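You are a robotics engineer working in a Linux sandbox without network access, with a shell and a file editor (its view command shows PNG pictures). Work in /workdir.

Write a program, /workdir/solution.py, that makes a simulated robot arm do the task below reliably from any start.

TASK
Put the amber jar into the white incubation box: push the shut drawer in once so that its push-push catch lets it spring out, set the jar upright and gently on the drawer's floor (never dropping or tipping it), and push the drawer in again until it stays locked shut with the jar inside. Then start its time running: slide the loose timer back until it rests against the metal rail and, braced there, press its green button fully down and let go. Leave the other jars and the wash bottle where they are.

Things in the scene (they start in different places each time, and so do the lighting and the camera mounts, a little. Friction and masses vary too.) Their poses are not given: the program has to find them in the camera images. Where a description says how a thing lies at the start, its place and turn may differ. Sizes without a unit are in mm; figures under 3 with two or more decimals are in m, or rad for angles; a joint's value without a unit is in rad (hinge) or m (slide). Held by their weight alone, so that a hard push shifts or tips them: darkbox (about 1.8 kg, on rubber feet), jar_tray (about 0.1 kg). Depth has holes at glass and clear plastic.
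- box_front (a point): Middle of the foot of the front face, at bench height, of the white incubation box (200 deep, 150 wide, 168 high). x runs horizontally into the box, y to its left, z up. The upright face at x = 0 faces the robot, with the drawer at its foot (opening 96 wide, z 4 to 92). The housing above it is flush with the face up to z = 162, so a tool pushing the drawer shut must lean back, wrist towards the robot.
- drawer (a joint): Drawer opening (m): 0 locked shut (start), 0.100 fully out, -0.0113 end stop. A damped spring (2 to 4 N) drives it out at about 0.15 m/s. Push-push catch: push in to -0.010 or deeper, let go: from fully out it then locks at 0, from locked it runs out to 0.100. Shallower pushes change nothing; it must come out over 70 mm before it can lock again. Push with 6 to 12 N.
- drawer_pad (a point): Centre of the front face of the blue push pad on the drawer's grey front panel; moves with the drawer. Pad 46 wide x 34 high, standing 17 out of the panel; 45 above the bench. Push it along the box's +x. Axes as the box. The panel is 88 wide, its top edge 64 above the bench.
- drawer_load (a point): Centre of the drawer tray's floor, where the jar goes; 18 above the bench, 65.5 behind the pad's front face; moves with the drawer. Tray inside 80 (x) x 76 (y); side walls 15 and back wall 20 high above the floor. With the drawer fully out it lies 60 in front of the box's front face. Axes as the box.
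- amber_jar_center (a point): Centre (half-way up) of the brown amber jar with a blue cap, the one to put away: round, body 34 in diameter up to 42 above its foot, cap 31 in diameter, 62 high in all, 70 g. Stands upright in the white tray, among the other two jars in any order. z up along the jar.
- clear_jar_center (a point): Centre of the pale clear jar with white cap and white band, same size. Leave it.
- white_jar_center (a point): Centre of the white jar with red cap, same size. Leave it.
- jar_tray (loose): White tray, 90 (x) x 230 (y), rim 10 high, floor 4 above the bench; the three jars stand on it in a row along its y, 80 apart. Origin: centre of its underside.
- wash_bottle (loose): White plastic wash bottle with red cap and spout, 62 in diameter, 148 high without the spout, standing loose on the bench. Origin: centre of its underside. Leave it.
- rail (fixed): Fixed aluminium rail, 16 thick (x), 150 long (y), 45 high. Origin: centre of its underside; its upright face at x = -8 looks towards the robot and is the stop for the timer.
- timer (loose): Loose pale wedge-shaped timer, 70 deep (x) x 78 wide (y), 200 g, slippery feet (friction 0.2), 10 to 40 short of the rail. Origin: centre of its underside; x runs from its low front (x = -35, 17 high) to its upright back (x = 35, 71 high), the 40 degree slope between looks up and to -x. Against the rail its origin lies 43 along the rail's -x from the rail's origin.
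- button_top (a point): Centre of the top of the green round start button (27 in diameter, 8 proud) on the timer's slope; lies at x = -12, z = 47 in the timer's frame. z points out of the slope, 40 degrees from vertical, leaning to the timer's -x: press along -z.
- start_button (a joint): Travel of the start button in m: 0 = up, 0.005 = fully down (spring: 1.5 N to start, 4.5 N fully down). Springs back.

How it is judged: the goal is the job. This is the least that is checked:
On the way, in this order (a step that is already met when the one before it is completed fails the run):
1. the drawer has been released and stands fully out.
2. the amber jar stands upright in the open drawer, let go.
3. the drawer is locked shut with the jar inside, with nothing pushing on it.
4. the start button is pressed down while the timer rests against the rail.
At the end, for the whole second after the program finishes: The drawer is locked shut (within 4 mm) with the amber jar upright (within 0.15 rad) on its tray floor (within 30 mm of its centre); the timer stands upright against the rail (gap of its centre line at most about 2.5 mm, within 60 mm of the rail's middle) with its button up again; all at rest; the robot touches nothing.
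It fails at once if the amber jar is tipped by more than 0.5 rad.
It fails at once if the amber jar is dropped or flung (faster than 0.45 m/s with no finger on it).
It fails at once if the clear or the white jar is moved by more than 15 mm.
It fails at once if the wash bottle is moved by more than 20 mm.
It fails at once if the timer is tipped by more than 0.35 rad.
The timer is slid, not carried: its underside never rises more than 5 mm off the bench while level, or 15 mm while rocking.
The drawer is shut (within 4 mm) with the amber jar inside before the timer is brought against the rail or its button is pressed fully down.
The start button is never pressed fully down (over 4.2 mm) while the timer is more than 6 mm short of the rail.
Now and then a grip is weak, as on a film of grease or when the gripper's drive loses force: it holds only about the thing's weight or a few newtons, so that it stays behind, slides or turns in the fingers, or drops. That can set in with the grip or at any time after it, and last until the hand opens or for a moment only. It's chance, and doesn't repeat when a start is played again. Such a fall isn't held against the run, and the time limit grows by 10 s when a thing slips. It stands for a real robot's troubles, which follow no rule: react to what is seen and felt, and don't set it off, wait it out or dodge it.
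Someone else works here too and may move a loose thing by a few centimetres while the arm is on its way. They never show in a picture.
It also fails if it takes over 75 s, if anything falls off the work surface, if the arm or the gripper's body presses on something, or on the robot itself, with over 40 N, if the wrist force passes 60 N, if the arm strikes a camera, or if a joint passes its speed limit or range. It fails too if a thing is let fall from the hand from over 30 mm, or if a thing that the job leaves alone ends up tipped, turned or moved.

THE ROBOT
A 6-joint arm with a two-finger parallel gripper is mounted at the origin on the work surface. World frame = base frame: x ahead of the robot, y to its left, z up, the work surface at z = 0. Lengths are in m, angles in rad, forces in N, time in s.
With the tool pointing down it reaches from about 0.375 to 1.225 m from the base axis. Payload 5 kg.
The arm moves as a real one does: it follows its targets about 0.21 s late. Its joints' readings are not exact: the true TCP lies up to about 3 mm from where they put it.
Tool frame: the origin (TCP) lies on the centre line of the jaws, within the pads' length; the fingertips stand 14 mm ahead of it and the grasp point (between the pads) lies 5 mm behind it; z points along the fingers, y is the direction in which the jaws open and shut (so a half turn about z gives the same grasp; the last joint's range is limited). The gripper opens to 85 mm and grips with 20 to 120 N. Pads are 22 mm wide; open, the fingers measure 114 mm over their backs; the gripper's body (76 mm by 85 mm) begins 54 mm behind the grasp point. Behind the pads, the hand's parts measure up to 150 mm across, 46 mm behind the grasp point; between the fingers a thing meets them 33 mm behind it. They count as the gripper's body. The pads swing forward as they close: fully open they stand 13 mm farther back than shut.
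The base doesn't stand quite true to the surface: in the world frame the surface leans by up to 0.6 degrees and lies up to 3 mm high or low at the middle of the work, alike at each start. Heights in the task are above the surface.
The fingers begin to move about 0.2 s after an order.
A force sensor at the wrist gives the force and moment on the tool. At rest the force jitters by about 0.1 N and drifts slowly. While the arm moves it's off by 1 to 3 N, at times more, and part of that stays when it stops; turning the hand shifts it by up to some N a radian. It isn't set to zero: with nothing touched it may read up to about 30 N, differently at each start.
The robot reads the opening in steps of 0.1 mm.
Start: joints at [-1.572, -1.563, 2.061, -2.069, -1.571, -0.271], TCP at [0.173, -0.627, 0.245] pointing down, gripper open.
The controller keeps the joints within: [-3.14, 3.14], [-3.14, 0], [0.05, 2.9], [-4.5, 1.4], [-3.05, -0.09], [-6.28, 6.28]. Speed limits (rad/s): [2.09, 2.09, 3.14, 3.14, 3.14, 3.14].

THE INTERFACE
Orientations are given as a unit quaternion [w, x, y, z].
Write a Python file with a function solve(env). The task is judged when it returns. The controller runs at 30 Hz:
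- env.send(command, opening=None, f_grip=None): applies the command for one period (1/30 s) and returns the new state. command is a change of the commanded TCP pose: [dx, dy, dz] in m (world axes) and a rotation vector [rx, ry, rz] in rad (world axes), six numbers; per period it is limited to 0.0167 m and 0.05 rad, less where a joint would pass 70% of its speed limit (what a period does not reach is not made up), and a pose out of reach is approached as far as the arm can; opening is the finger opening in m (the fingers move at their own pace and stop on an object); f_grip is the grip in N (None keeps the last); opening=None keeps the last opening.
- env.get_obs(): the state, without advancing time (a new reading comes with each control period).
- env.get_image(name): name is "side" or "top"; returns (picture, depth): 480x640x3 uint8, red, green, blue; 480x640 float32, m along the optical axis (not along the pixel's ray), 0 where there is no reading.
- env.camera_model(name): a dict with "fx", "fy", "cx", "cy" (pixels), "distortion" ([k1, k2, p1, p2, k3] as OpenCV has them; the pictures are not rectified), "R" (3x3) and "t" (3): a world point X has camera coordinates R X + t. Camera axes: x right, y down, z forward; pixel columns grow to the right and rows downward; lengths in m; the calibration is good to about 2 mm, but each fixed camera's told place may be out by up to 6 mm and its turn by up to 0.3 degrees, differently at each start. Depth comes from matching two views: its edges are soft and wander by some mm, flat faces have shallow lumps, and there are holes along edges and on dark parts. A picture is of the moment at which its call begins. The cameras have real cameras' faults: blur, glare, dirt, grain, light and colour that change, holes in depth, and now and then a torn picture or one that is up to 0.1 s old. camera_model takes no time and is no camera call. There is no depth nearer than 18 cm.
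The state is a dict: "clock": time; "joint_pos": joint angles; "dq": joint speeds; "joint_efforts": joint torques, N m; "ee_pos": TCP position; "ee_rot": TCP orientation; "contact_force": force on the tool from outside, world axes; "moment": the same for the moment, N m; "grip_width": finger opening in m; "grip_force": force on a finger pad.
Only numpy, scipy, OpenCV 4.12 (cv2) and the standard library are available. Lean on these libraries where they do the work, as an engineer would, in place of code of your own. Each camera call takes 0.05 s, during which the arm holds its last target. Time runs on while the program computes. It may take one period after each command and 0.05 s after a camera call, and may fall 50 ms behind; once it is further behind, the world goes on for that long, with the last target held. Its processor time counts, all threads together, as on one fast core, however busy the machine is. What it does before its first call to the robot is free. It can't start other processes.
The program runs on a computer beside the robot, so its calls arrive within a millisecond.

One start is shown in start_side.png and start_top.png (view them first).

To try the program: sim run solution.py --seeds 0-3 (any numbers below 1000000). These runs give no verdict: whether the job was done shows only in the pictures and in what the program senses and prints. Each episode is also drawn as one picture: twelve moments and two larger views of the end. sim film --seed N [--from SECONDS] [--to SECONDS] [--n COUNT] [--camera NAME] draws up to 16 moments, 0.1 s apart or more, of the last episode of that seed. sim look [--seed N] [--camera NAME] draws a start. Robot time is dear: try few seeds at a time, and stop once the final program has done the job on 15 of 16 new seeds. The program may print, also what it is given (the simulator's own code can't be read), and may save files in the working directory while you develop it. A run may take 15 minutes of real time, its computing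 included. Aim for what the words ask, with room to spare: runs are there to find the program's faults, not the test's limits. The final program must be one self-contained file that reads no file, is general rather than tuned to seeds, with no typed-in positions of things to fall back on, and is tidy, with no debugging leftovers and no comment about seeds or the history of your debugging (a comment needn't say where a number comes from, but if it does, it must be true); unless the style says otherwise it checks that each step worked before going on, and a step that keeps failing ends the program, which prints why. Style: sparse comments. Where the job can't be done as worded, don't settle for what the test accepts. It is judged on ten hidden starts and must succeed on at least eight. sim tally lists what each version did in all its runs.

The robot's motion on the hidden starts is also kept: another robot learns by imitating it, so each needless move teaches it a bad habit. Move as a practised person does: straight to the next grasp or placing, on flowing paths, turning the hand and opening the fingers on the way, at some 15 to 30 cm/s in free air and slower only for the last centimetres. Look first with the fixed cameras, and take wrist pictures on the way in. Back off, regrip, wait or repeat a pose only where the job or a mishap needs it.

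View /workdir/start_side.png

View /workdir/start_top.png

```bash
cd /workdir; ls -la; sim --help; sim run --help; sim look --help; sim film --help; python3 -c "import numpy,scipy,cv2;print(numpy.__version__,scipy.__version__,cv2.__version__)"; nproc; python3 -c "import matplotlib"
```

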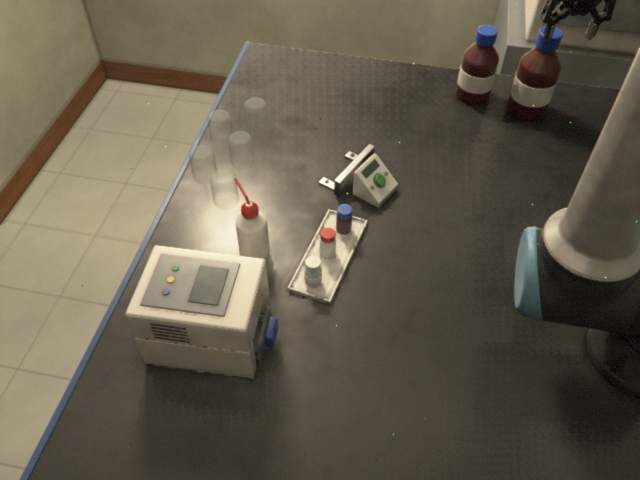

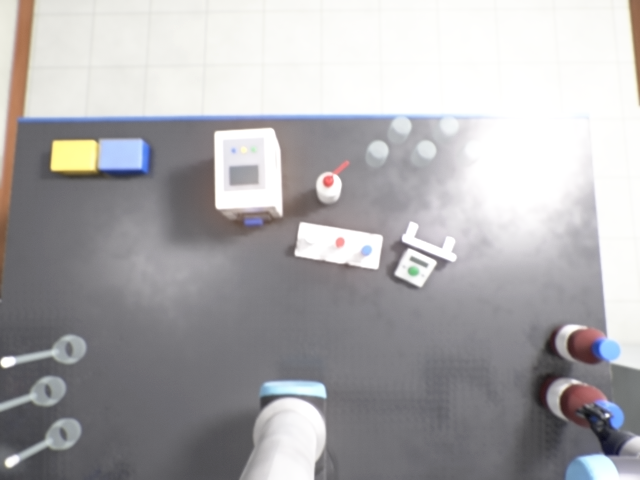

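```text
total 656
drwxr-xr-x  3 agent agent   4096 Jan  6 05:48 .
drwxr-xr-x 23 root  root    4096 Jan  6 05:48 ..
drwxr-xr-x  2 agent agent   4096 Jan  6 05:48 pics
-rw-r--r--  1 agent agent 385476 Jan  1  1970 start_side.png
-rw-r--r--  1 agent agent 268212 Jan  1  1970 start_top.png
usage: sim [-h] {run,look,film,tally} ...

positional arguments:
  {run,look,film,tally}

options:
  -h, --help            show this help message and exit
usage: sim run [-h] [--seeds SEEDS] [--film] program

positional arguments:
  program

options:
  -h, --help     show this help message and exit
  --seeds SEEDS
  --film
usage: sim look [-h] [--seed SEED] [--camera CAMERA]

options:
  -h, --help       show this help message and exit
  --seed SEED
  --camera CAMERA
usage: sim film [-h] [--seed SEED] [--from START] [--to STOP] [--n N]
                [--camera CAMERA]

options:
  -h, --help       show this help message and exit
  --seed SEED
  --from START
  --to STOP
  --n N
  --camera CAMERA
2.3.5 1.16.1 4.12.0
4
Traceback (most recent call last):
  File "<string>", line 1, in <module>
    import matplotlib
ModuleNotFoundError: No module named 'matplotlib'
```

```bash
cd /workdir; mkdir -p data; cat > grab.py <<'E'
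import numpy as np, pickle, os, glob, time
def solve(env):
    d={'obs':env.get_obs()}
    for c in ('side','top'):
        d[c]=dict(model=env.camera_model(c),ims=[])
    for i in range(3):
        for c in ('side','top'):
            d[c]['ims'].append(env.get_image(c))
    k='%.6f'%abs(d['top']['model']['t'][0])
    pickle.dump(d,open('data/s_%s.pkl'%k,'wb'))
    print(k); print(d['obs']); print(d['side']['model']); print(d['top']['model'])
E
sim run grab.py --seeds 0-1; ls data pics
```

```text
seed 0: ran (1.6 s)
  peaks (forces smoothed over 0.04 s; joint_speed as a share of its limit): {'wrist_N': 0.03, 'joint_speed': 0.0}
  printed:
    0.082037
    {'clock': 0.0, 'joint_pos': array([-1.57200154, -1.56330061,  2.0612026 , -2.06879945, -1.5707995 ,
           -0.27100377]), 'dq': array([ 0.00104554, -0.0004846 , -0.00179192, -0.00074814, -0.00104486,
           -0.00016306]), 'joint_efforts': array([-3.72581290e-01, -4.19237176e+01, -4.16136832e+01, -4.13186496e+00,
           -7.58540287e-03,  2.20198928e-03]), 'ee_pos': array([ 0.17324418, -0.62650486,  0.24534485]), 'ee_rot': array([ 4.12331807e-05,  7.95781780e-01, -6.05583484e-01,  2.93091363e-05]), 'contact_force': array([  4.81252222,   9.27294231, -15.53366256]), 'moment': array([ 0.31914961, -0.01350559,  0.09158415]), 'grip_force': 0.0, 'grip_width': 0.085426}
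    {'fx': 608.5333333333333, 'fy': 608.5333333333333, 'cx': 325.76666666666665, 'cy': 255.5, 'distortion': array([-0.0007,  0.    ,  0.    ,  0.    ,  0.    ]), 'R': array([[-0.97532344, -0.22065939,  0.00732224],
           [-0.17343519,  0.74522496, -0.64386333],
           [ 0.13661777, -0.62924493, -0.76510548]]), 't': array([0.59005052, 0.20943232, 1.1032996 ])}
    {'fx': 435.06, 'fy': 434.46, 'cx': 317.55, 'cy': 239.66, 'distortion': array([-0.05533,  0.06123, -0.00026,  0.00124, -0.02078]), 'R': array([[-0.00730944, -0.99997062, -0.00230727],
           [-0.98592784,  0.00759212, -0.16699898],
           [ 0.16701159,  0.00105413, -0.98595437]]), 't': array([-0.08203726,  0.62664296,  1.098045  ])}
seed 1: ran (1.6 s)
  peaks (forces smoothed over 0.04 s; joint_speed as a share of its limit): {'wrist_N': 0.03, 'joint_speed': 0.0}
  printed:
    0.059082
    {'clock': 0.0, 'joint_pos': array([-1.57199976, -1.56329898,  2.06120012, -2.06880122, -1.57079899,
           -0.27099906]), 'dq': array([-2.25565434e-04,  4.11438073e-04, -1.52081884e-03, -5.96339169e-05,
            2.49221693e-03,  1.44077835e-03]), 'joint_efforts': array([-3.71473347e-01, -4.19304174e+01, -4.16111545e+01, -4.13110621e+00,
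           -1.93957400e-03,  4.91614562e-03]), 'ee_pos': array([ 0.17324543, -0.62650651,  0.24534558]), 'ee_rot': array([ 4.21269249e-05,  7.95780892e-01, -6.05584650e-01,  3.03038764e-05]), 'contact_force': array([ 1.38732485, -8.82357202, -4.00511722]), 'moment': array([ 0.02922398, -0.00374081,  0.02929385]), 'grip_force': 0.0, 'grip_width': 0.085426}
    {'fx': 608.5333333333333, 'fy': 608.5333333333333, 'cx': 325.76666666666665, 'cy': 255.5, 'distortion': array([-0.0007,  0.    ,  0.    ,  0.    ,  0.    ]), 'R': array([[-0.9826353 , -0.18447037, -0.01996379],
           [-0.12932045,  0.75804451, -0.63925327],
           [ 0.13305673, -0.6255711 , -0.76873709]]), 't': array([0.59824378, 0.17439851, 1.12614778])}
    {'fx': 435.06, 'fy': 434.46, 'cx': 317.55, 'cy': 239.66, 'distortion': array([-0.05533,  0.06123, -0.00026,  0.00124, -0.02078]), 'R': array([[-0.01986738, -0.99976771, -0.00835498],
           [-0.98427292,  0.02102526, -0.17539886],
           [ 0.17553378,  0.00473887, -0.984462  ]]), 't': array([-0.05908216,  0.62319258,  1.11662035])}
2 run
data:
s_0.059082.pkl
s_0.082037.pkl

pics:
```

```bash
cd /workdir; sed -i "s/    print(k);.*/    print(k)/" grab.py; mv data/s_0.082037.pkl data/0.pkl; mv data/s_0.059082.pkl data/1.pkl; sim run grab.py --seeds 2-15 > g.log; python3 - <<'E'
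import re,os
t=open('g.log').read()
for s,k in re.findall(r'seed (\d+):.*?printed:\s+([\d.]+)',t,re.S):
    os.rename(f'data/s_{k}.pkl',f'data/{s}.pkl')
import pickle,cv2,numpy as np
for c in('top','side'):
    ims=[pickle.load(open(f'data/{s}.pkl','rb'))[c]['ims'][0][0][...,::-1] for s in range(16)]
    if c=='top': ims=[i[60:400,100:580] for i in ims]
    else: ims=[i[80:460,60:540] for i in ims]
    cv2.imwrite(f'pics/all_{c}.png',np.vstack([np.hstack(ims[i*4:i*4+4]) for i in range(4)]))
E
ls data
```

View /workdir/pics/all_top.png

View /workdir/pics/all_side.png

```text
0.pkl
1.pkl
10.pkl
11.pkl
12.pkl
13.pkl
14.pkl
15.pkl
2.pkl
3.pkl
4.pkl
5.pkl
6.pkl
7.pkl
8.pkl
9.pkl
```

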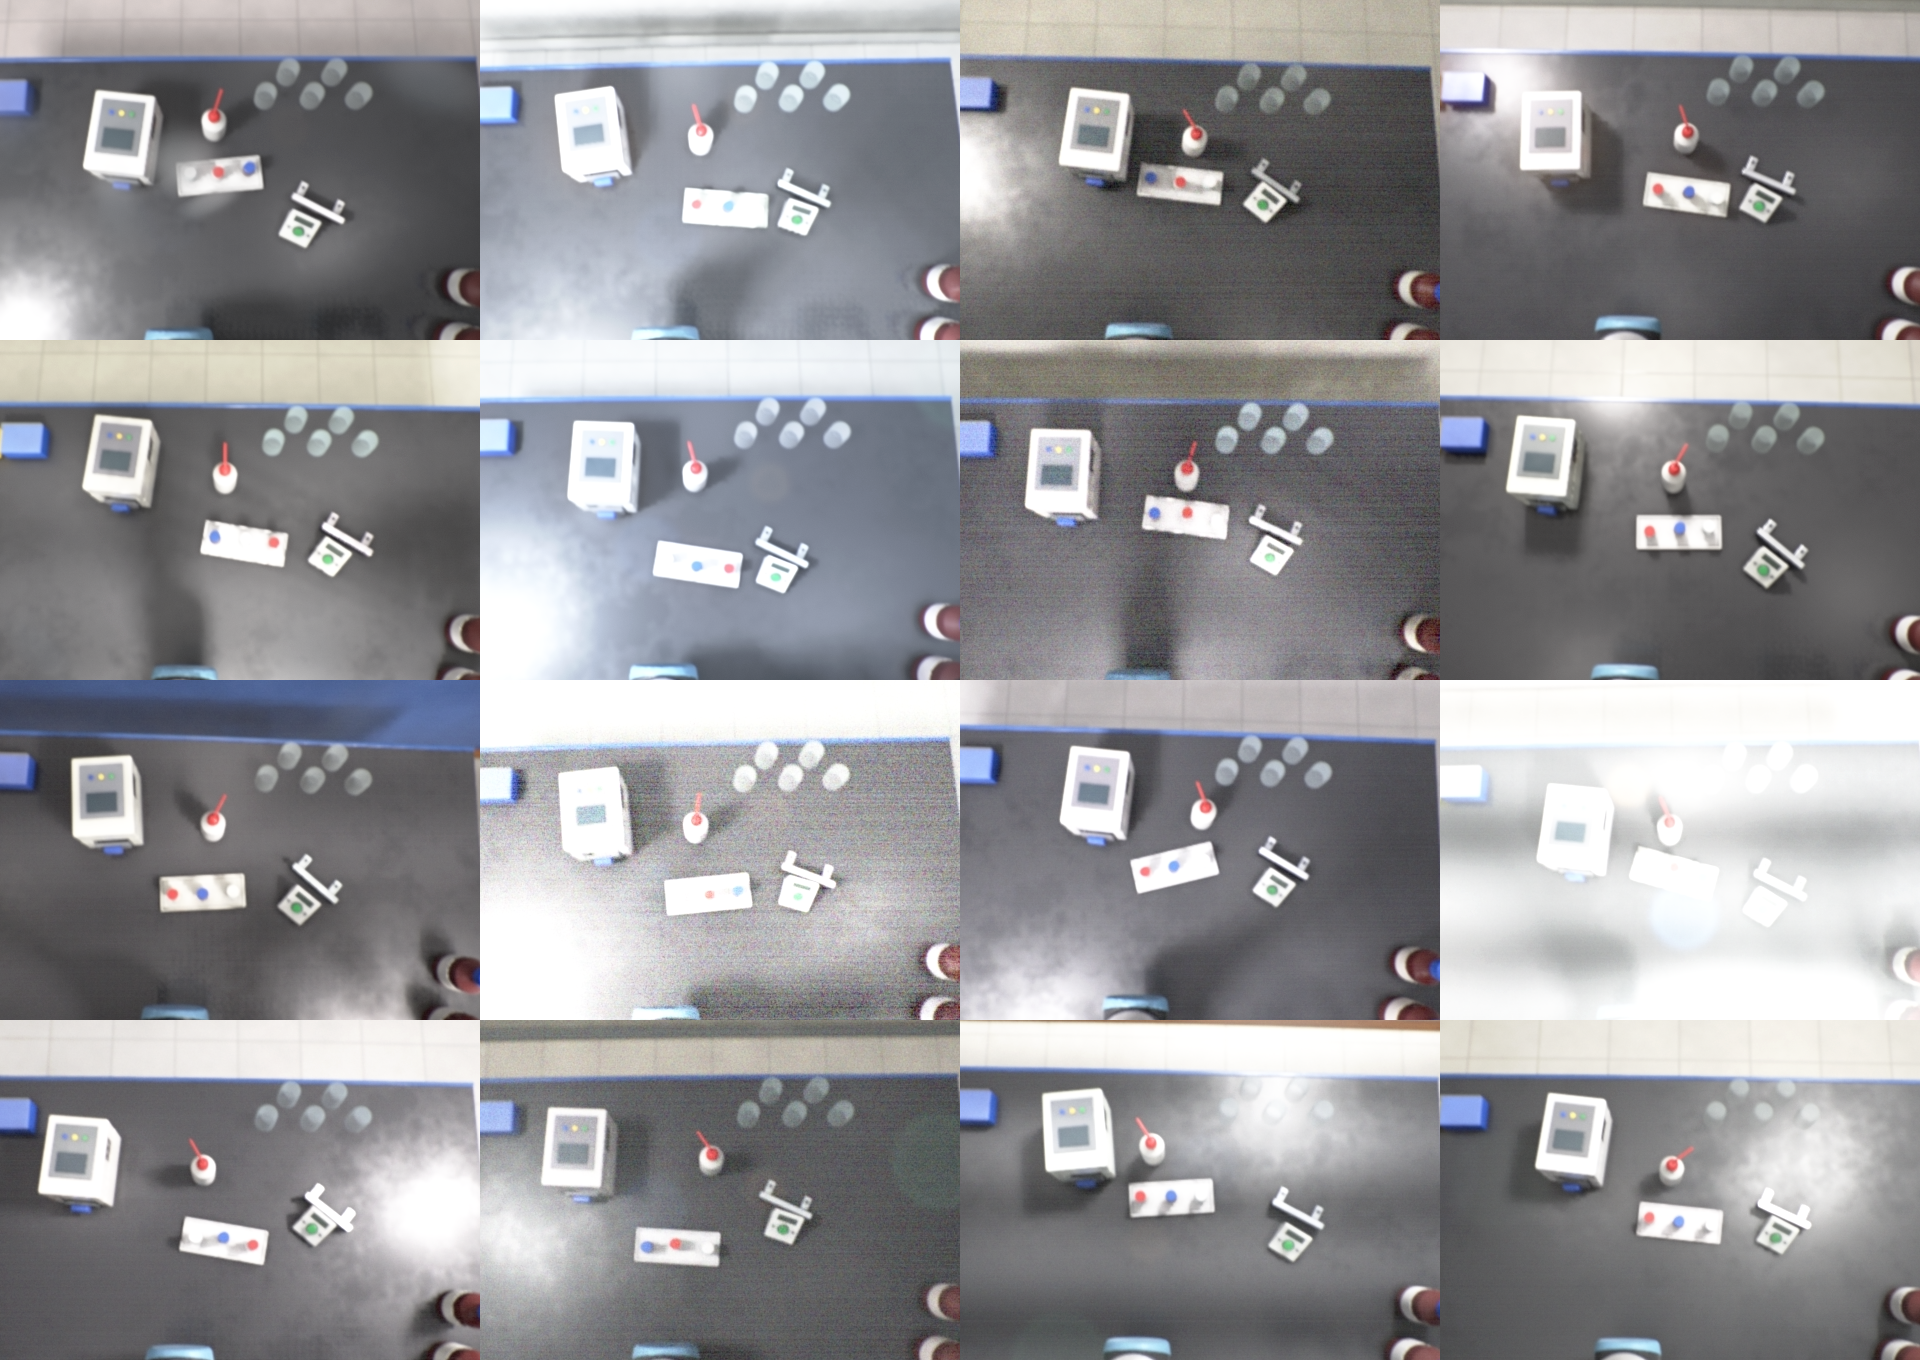

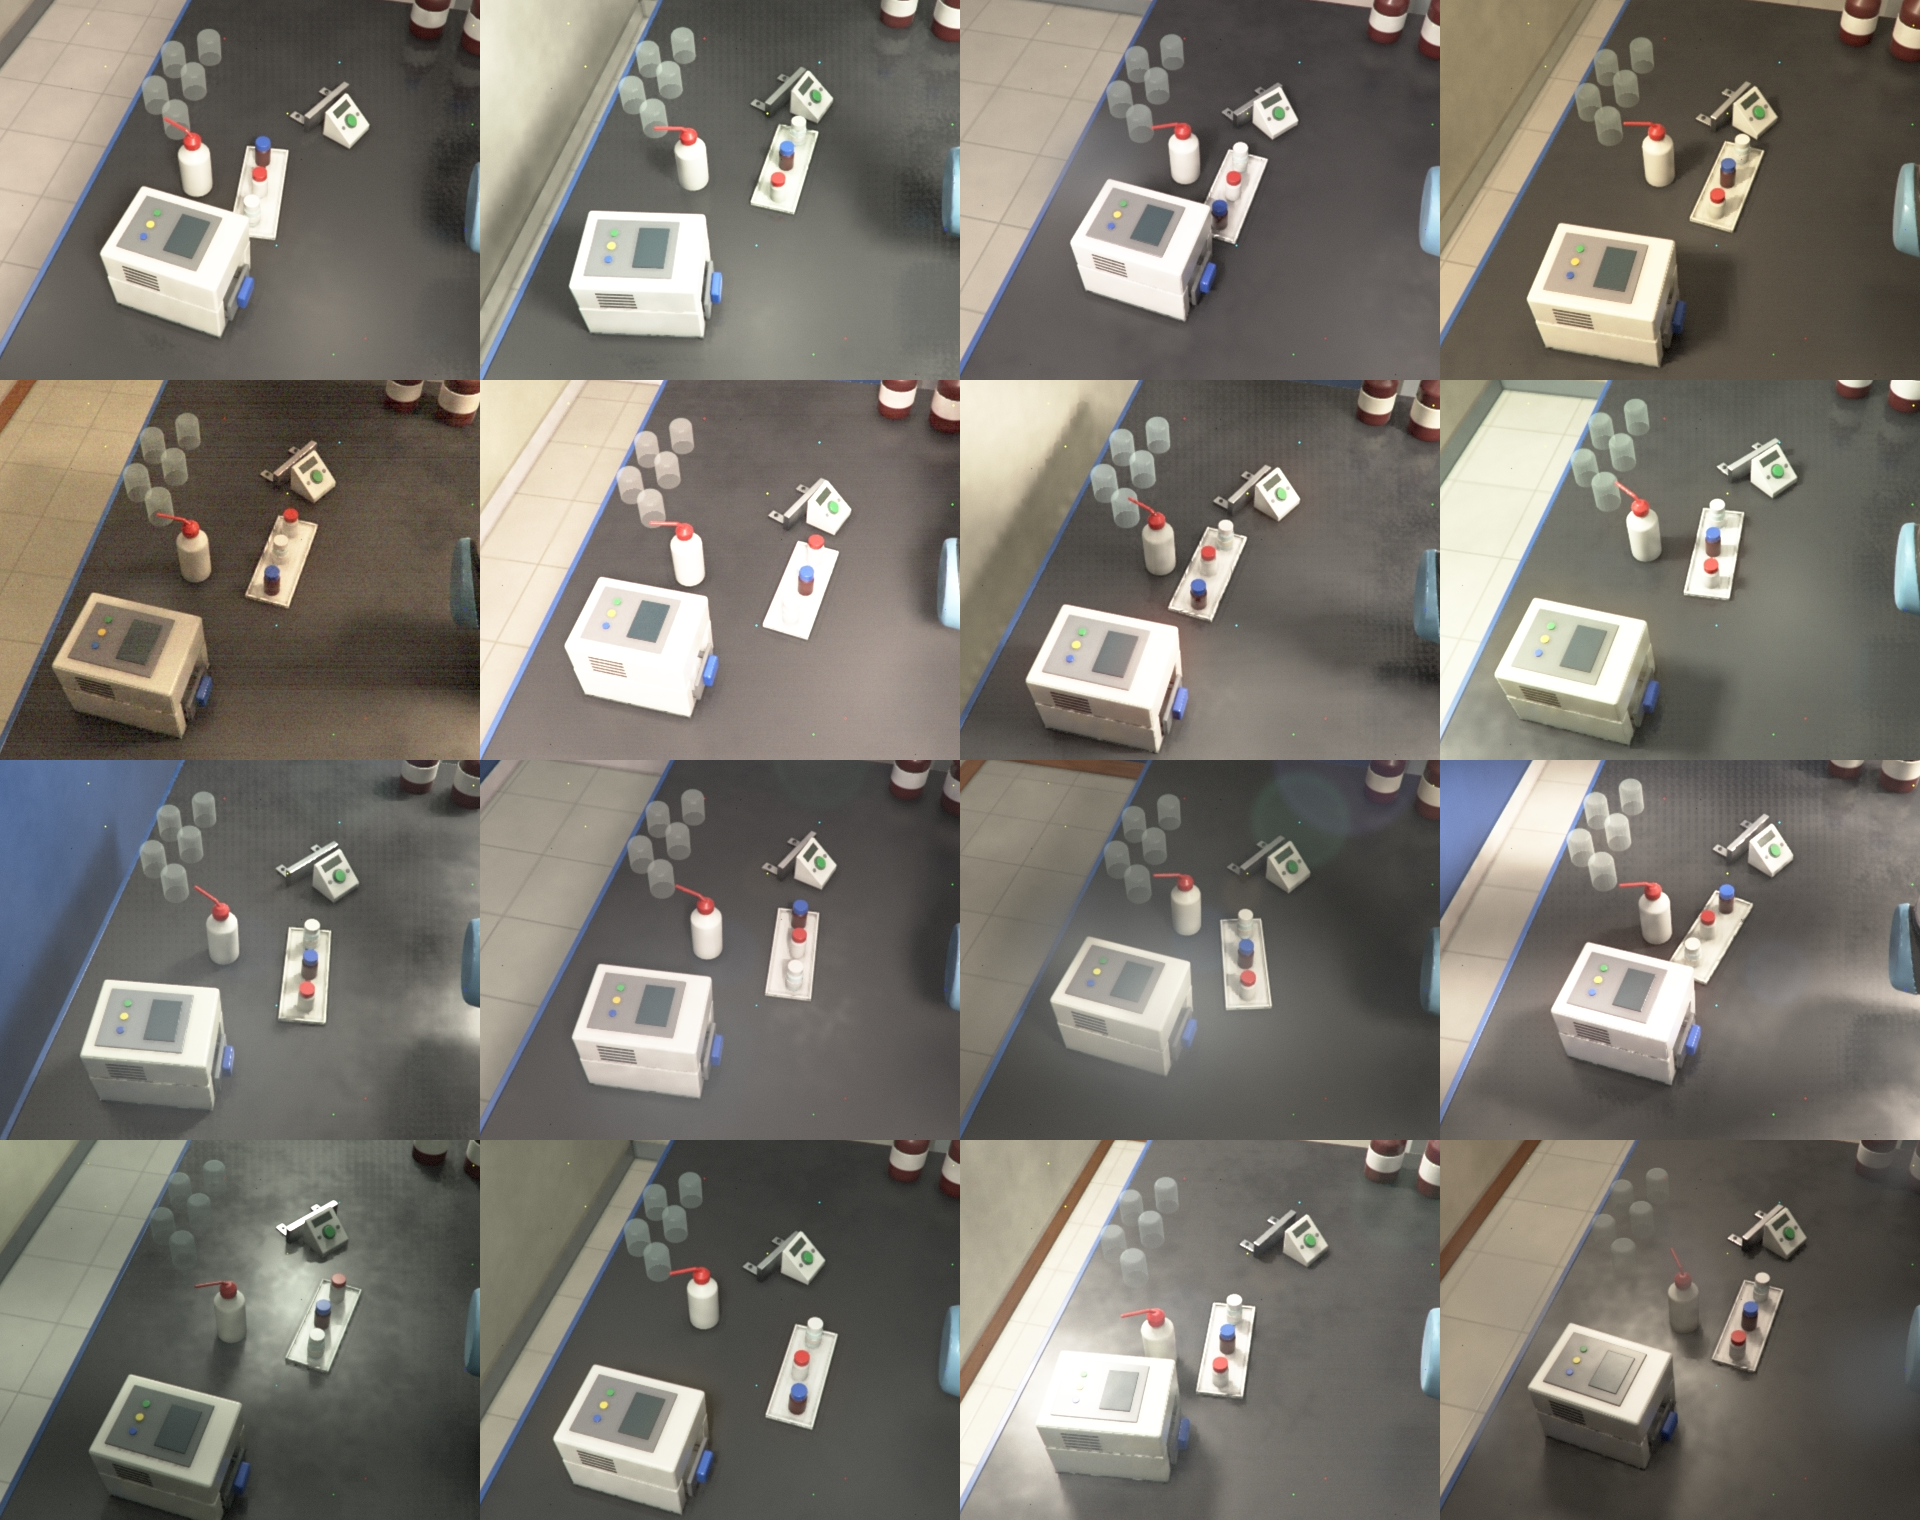

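```bash
cd /workdir; cat > dev.py <<'E'
import pickle,cv2,numpy as np
def load(s): return pickle.load(open(f'data/{s}.pkl','rb'))
def rays(m):
    K=np.array([[m['fx'],0,m['cx']],[0,m['fy'],m['cy']],[0,0,1]])
    u,v=np.meshgrid(np.arange(640.),np.arange(480.))
    n=cv2.undistortPoints(np.stack([u,v],-1).reshape(-1,1,2),K,np.array(m['distortion'])).reshape(480,640,2)
    return np.dstack([n,np.ones((480,640))])
def cloud(m,d):
    return (rays(m)*d[...,None]-m['t'])@m['R']
E
python3 - <<'E'
from dev import *
rows=[]
for s in (0,11):
    d=load(s); row=[]
    for c in('top','side'):
        im,dep=d[c]['ims'][0]
        P=cloud(d[c]['model'],dep)
        h=cv2.applyColorMap(np.clip((P[...,2]+.01)/.1*255,0,255).astype(np.uint8),cv2.COLORMAP_TURBO); h[dep==0]=0
        h=h[120:330,170:490] if c=='top' else h[140:430,140:450]
        row.append(cv2.resize(h,(960,750),interpolation=cv2.INTER_NEAREST))
        m=(dep>0)&(abs(P[...,2])<.015)&(P[...,0]>.35)&(P[...,0]<.9)&(abs(P[...,1])<.45)
        Q=P[m];A=np.c_[Q[:,:2]-[.6,0],np.ones(len(Q))];co=np.linalg.lstsq(A,Q[:,2],rcond=None)[0]
        d2=d[c]['ims'][1][1]
        print(s,c,co,np.std(Q[:,2]-A@co),np.std((d2-dep)[m&(d2>0)]), -d[c]['model']['R'].T@d[c]['model']['t'],[i[0].mean() for i in d[c]['ims']])
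    rows.append(np.hstack(row))
cv2.imwrite('pics/d.png',np.vstack(rows))
E
```

View /workdir/pics/d.png

```text
0 top [0.00621253 0.00426416 0.00186408] 0.003228728208897989 0.0037755454 [ 0.43383886 -0.08794988  1.18708172] [np.float64(132.89027777777778), np.float64(140.829912109375), np.float64(144.4613454861111)]
0 side [ 0.00221274  0.00549701 -0.00459782] 0.0037450752709941803 0.004214765 [0.4610827  0.66837168 0.97466587] [np.float64(121.49458767361111), np.float64(120.45166449652778), np.float64(121.51199869791667)]
11 top [0.00056754 0.00331771 0.00561374] 0.0032438363673986 0.0038139808 [ 0.42311473 -0.08564829  1.21864479] [np.float64(236.866630859375), np.float64(211.74777018229167), np.float64(218.85942274305555)]
11 side [0.00514763 0.00529435 0.0078152 ] 0.0028850420266266917 0.0040687853 [0.46758607 0.66611595 1.01724762] [np.float64(129.87949761284722), np.float64(135.93982204861112), np.float64(144.1079611545139)]
```

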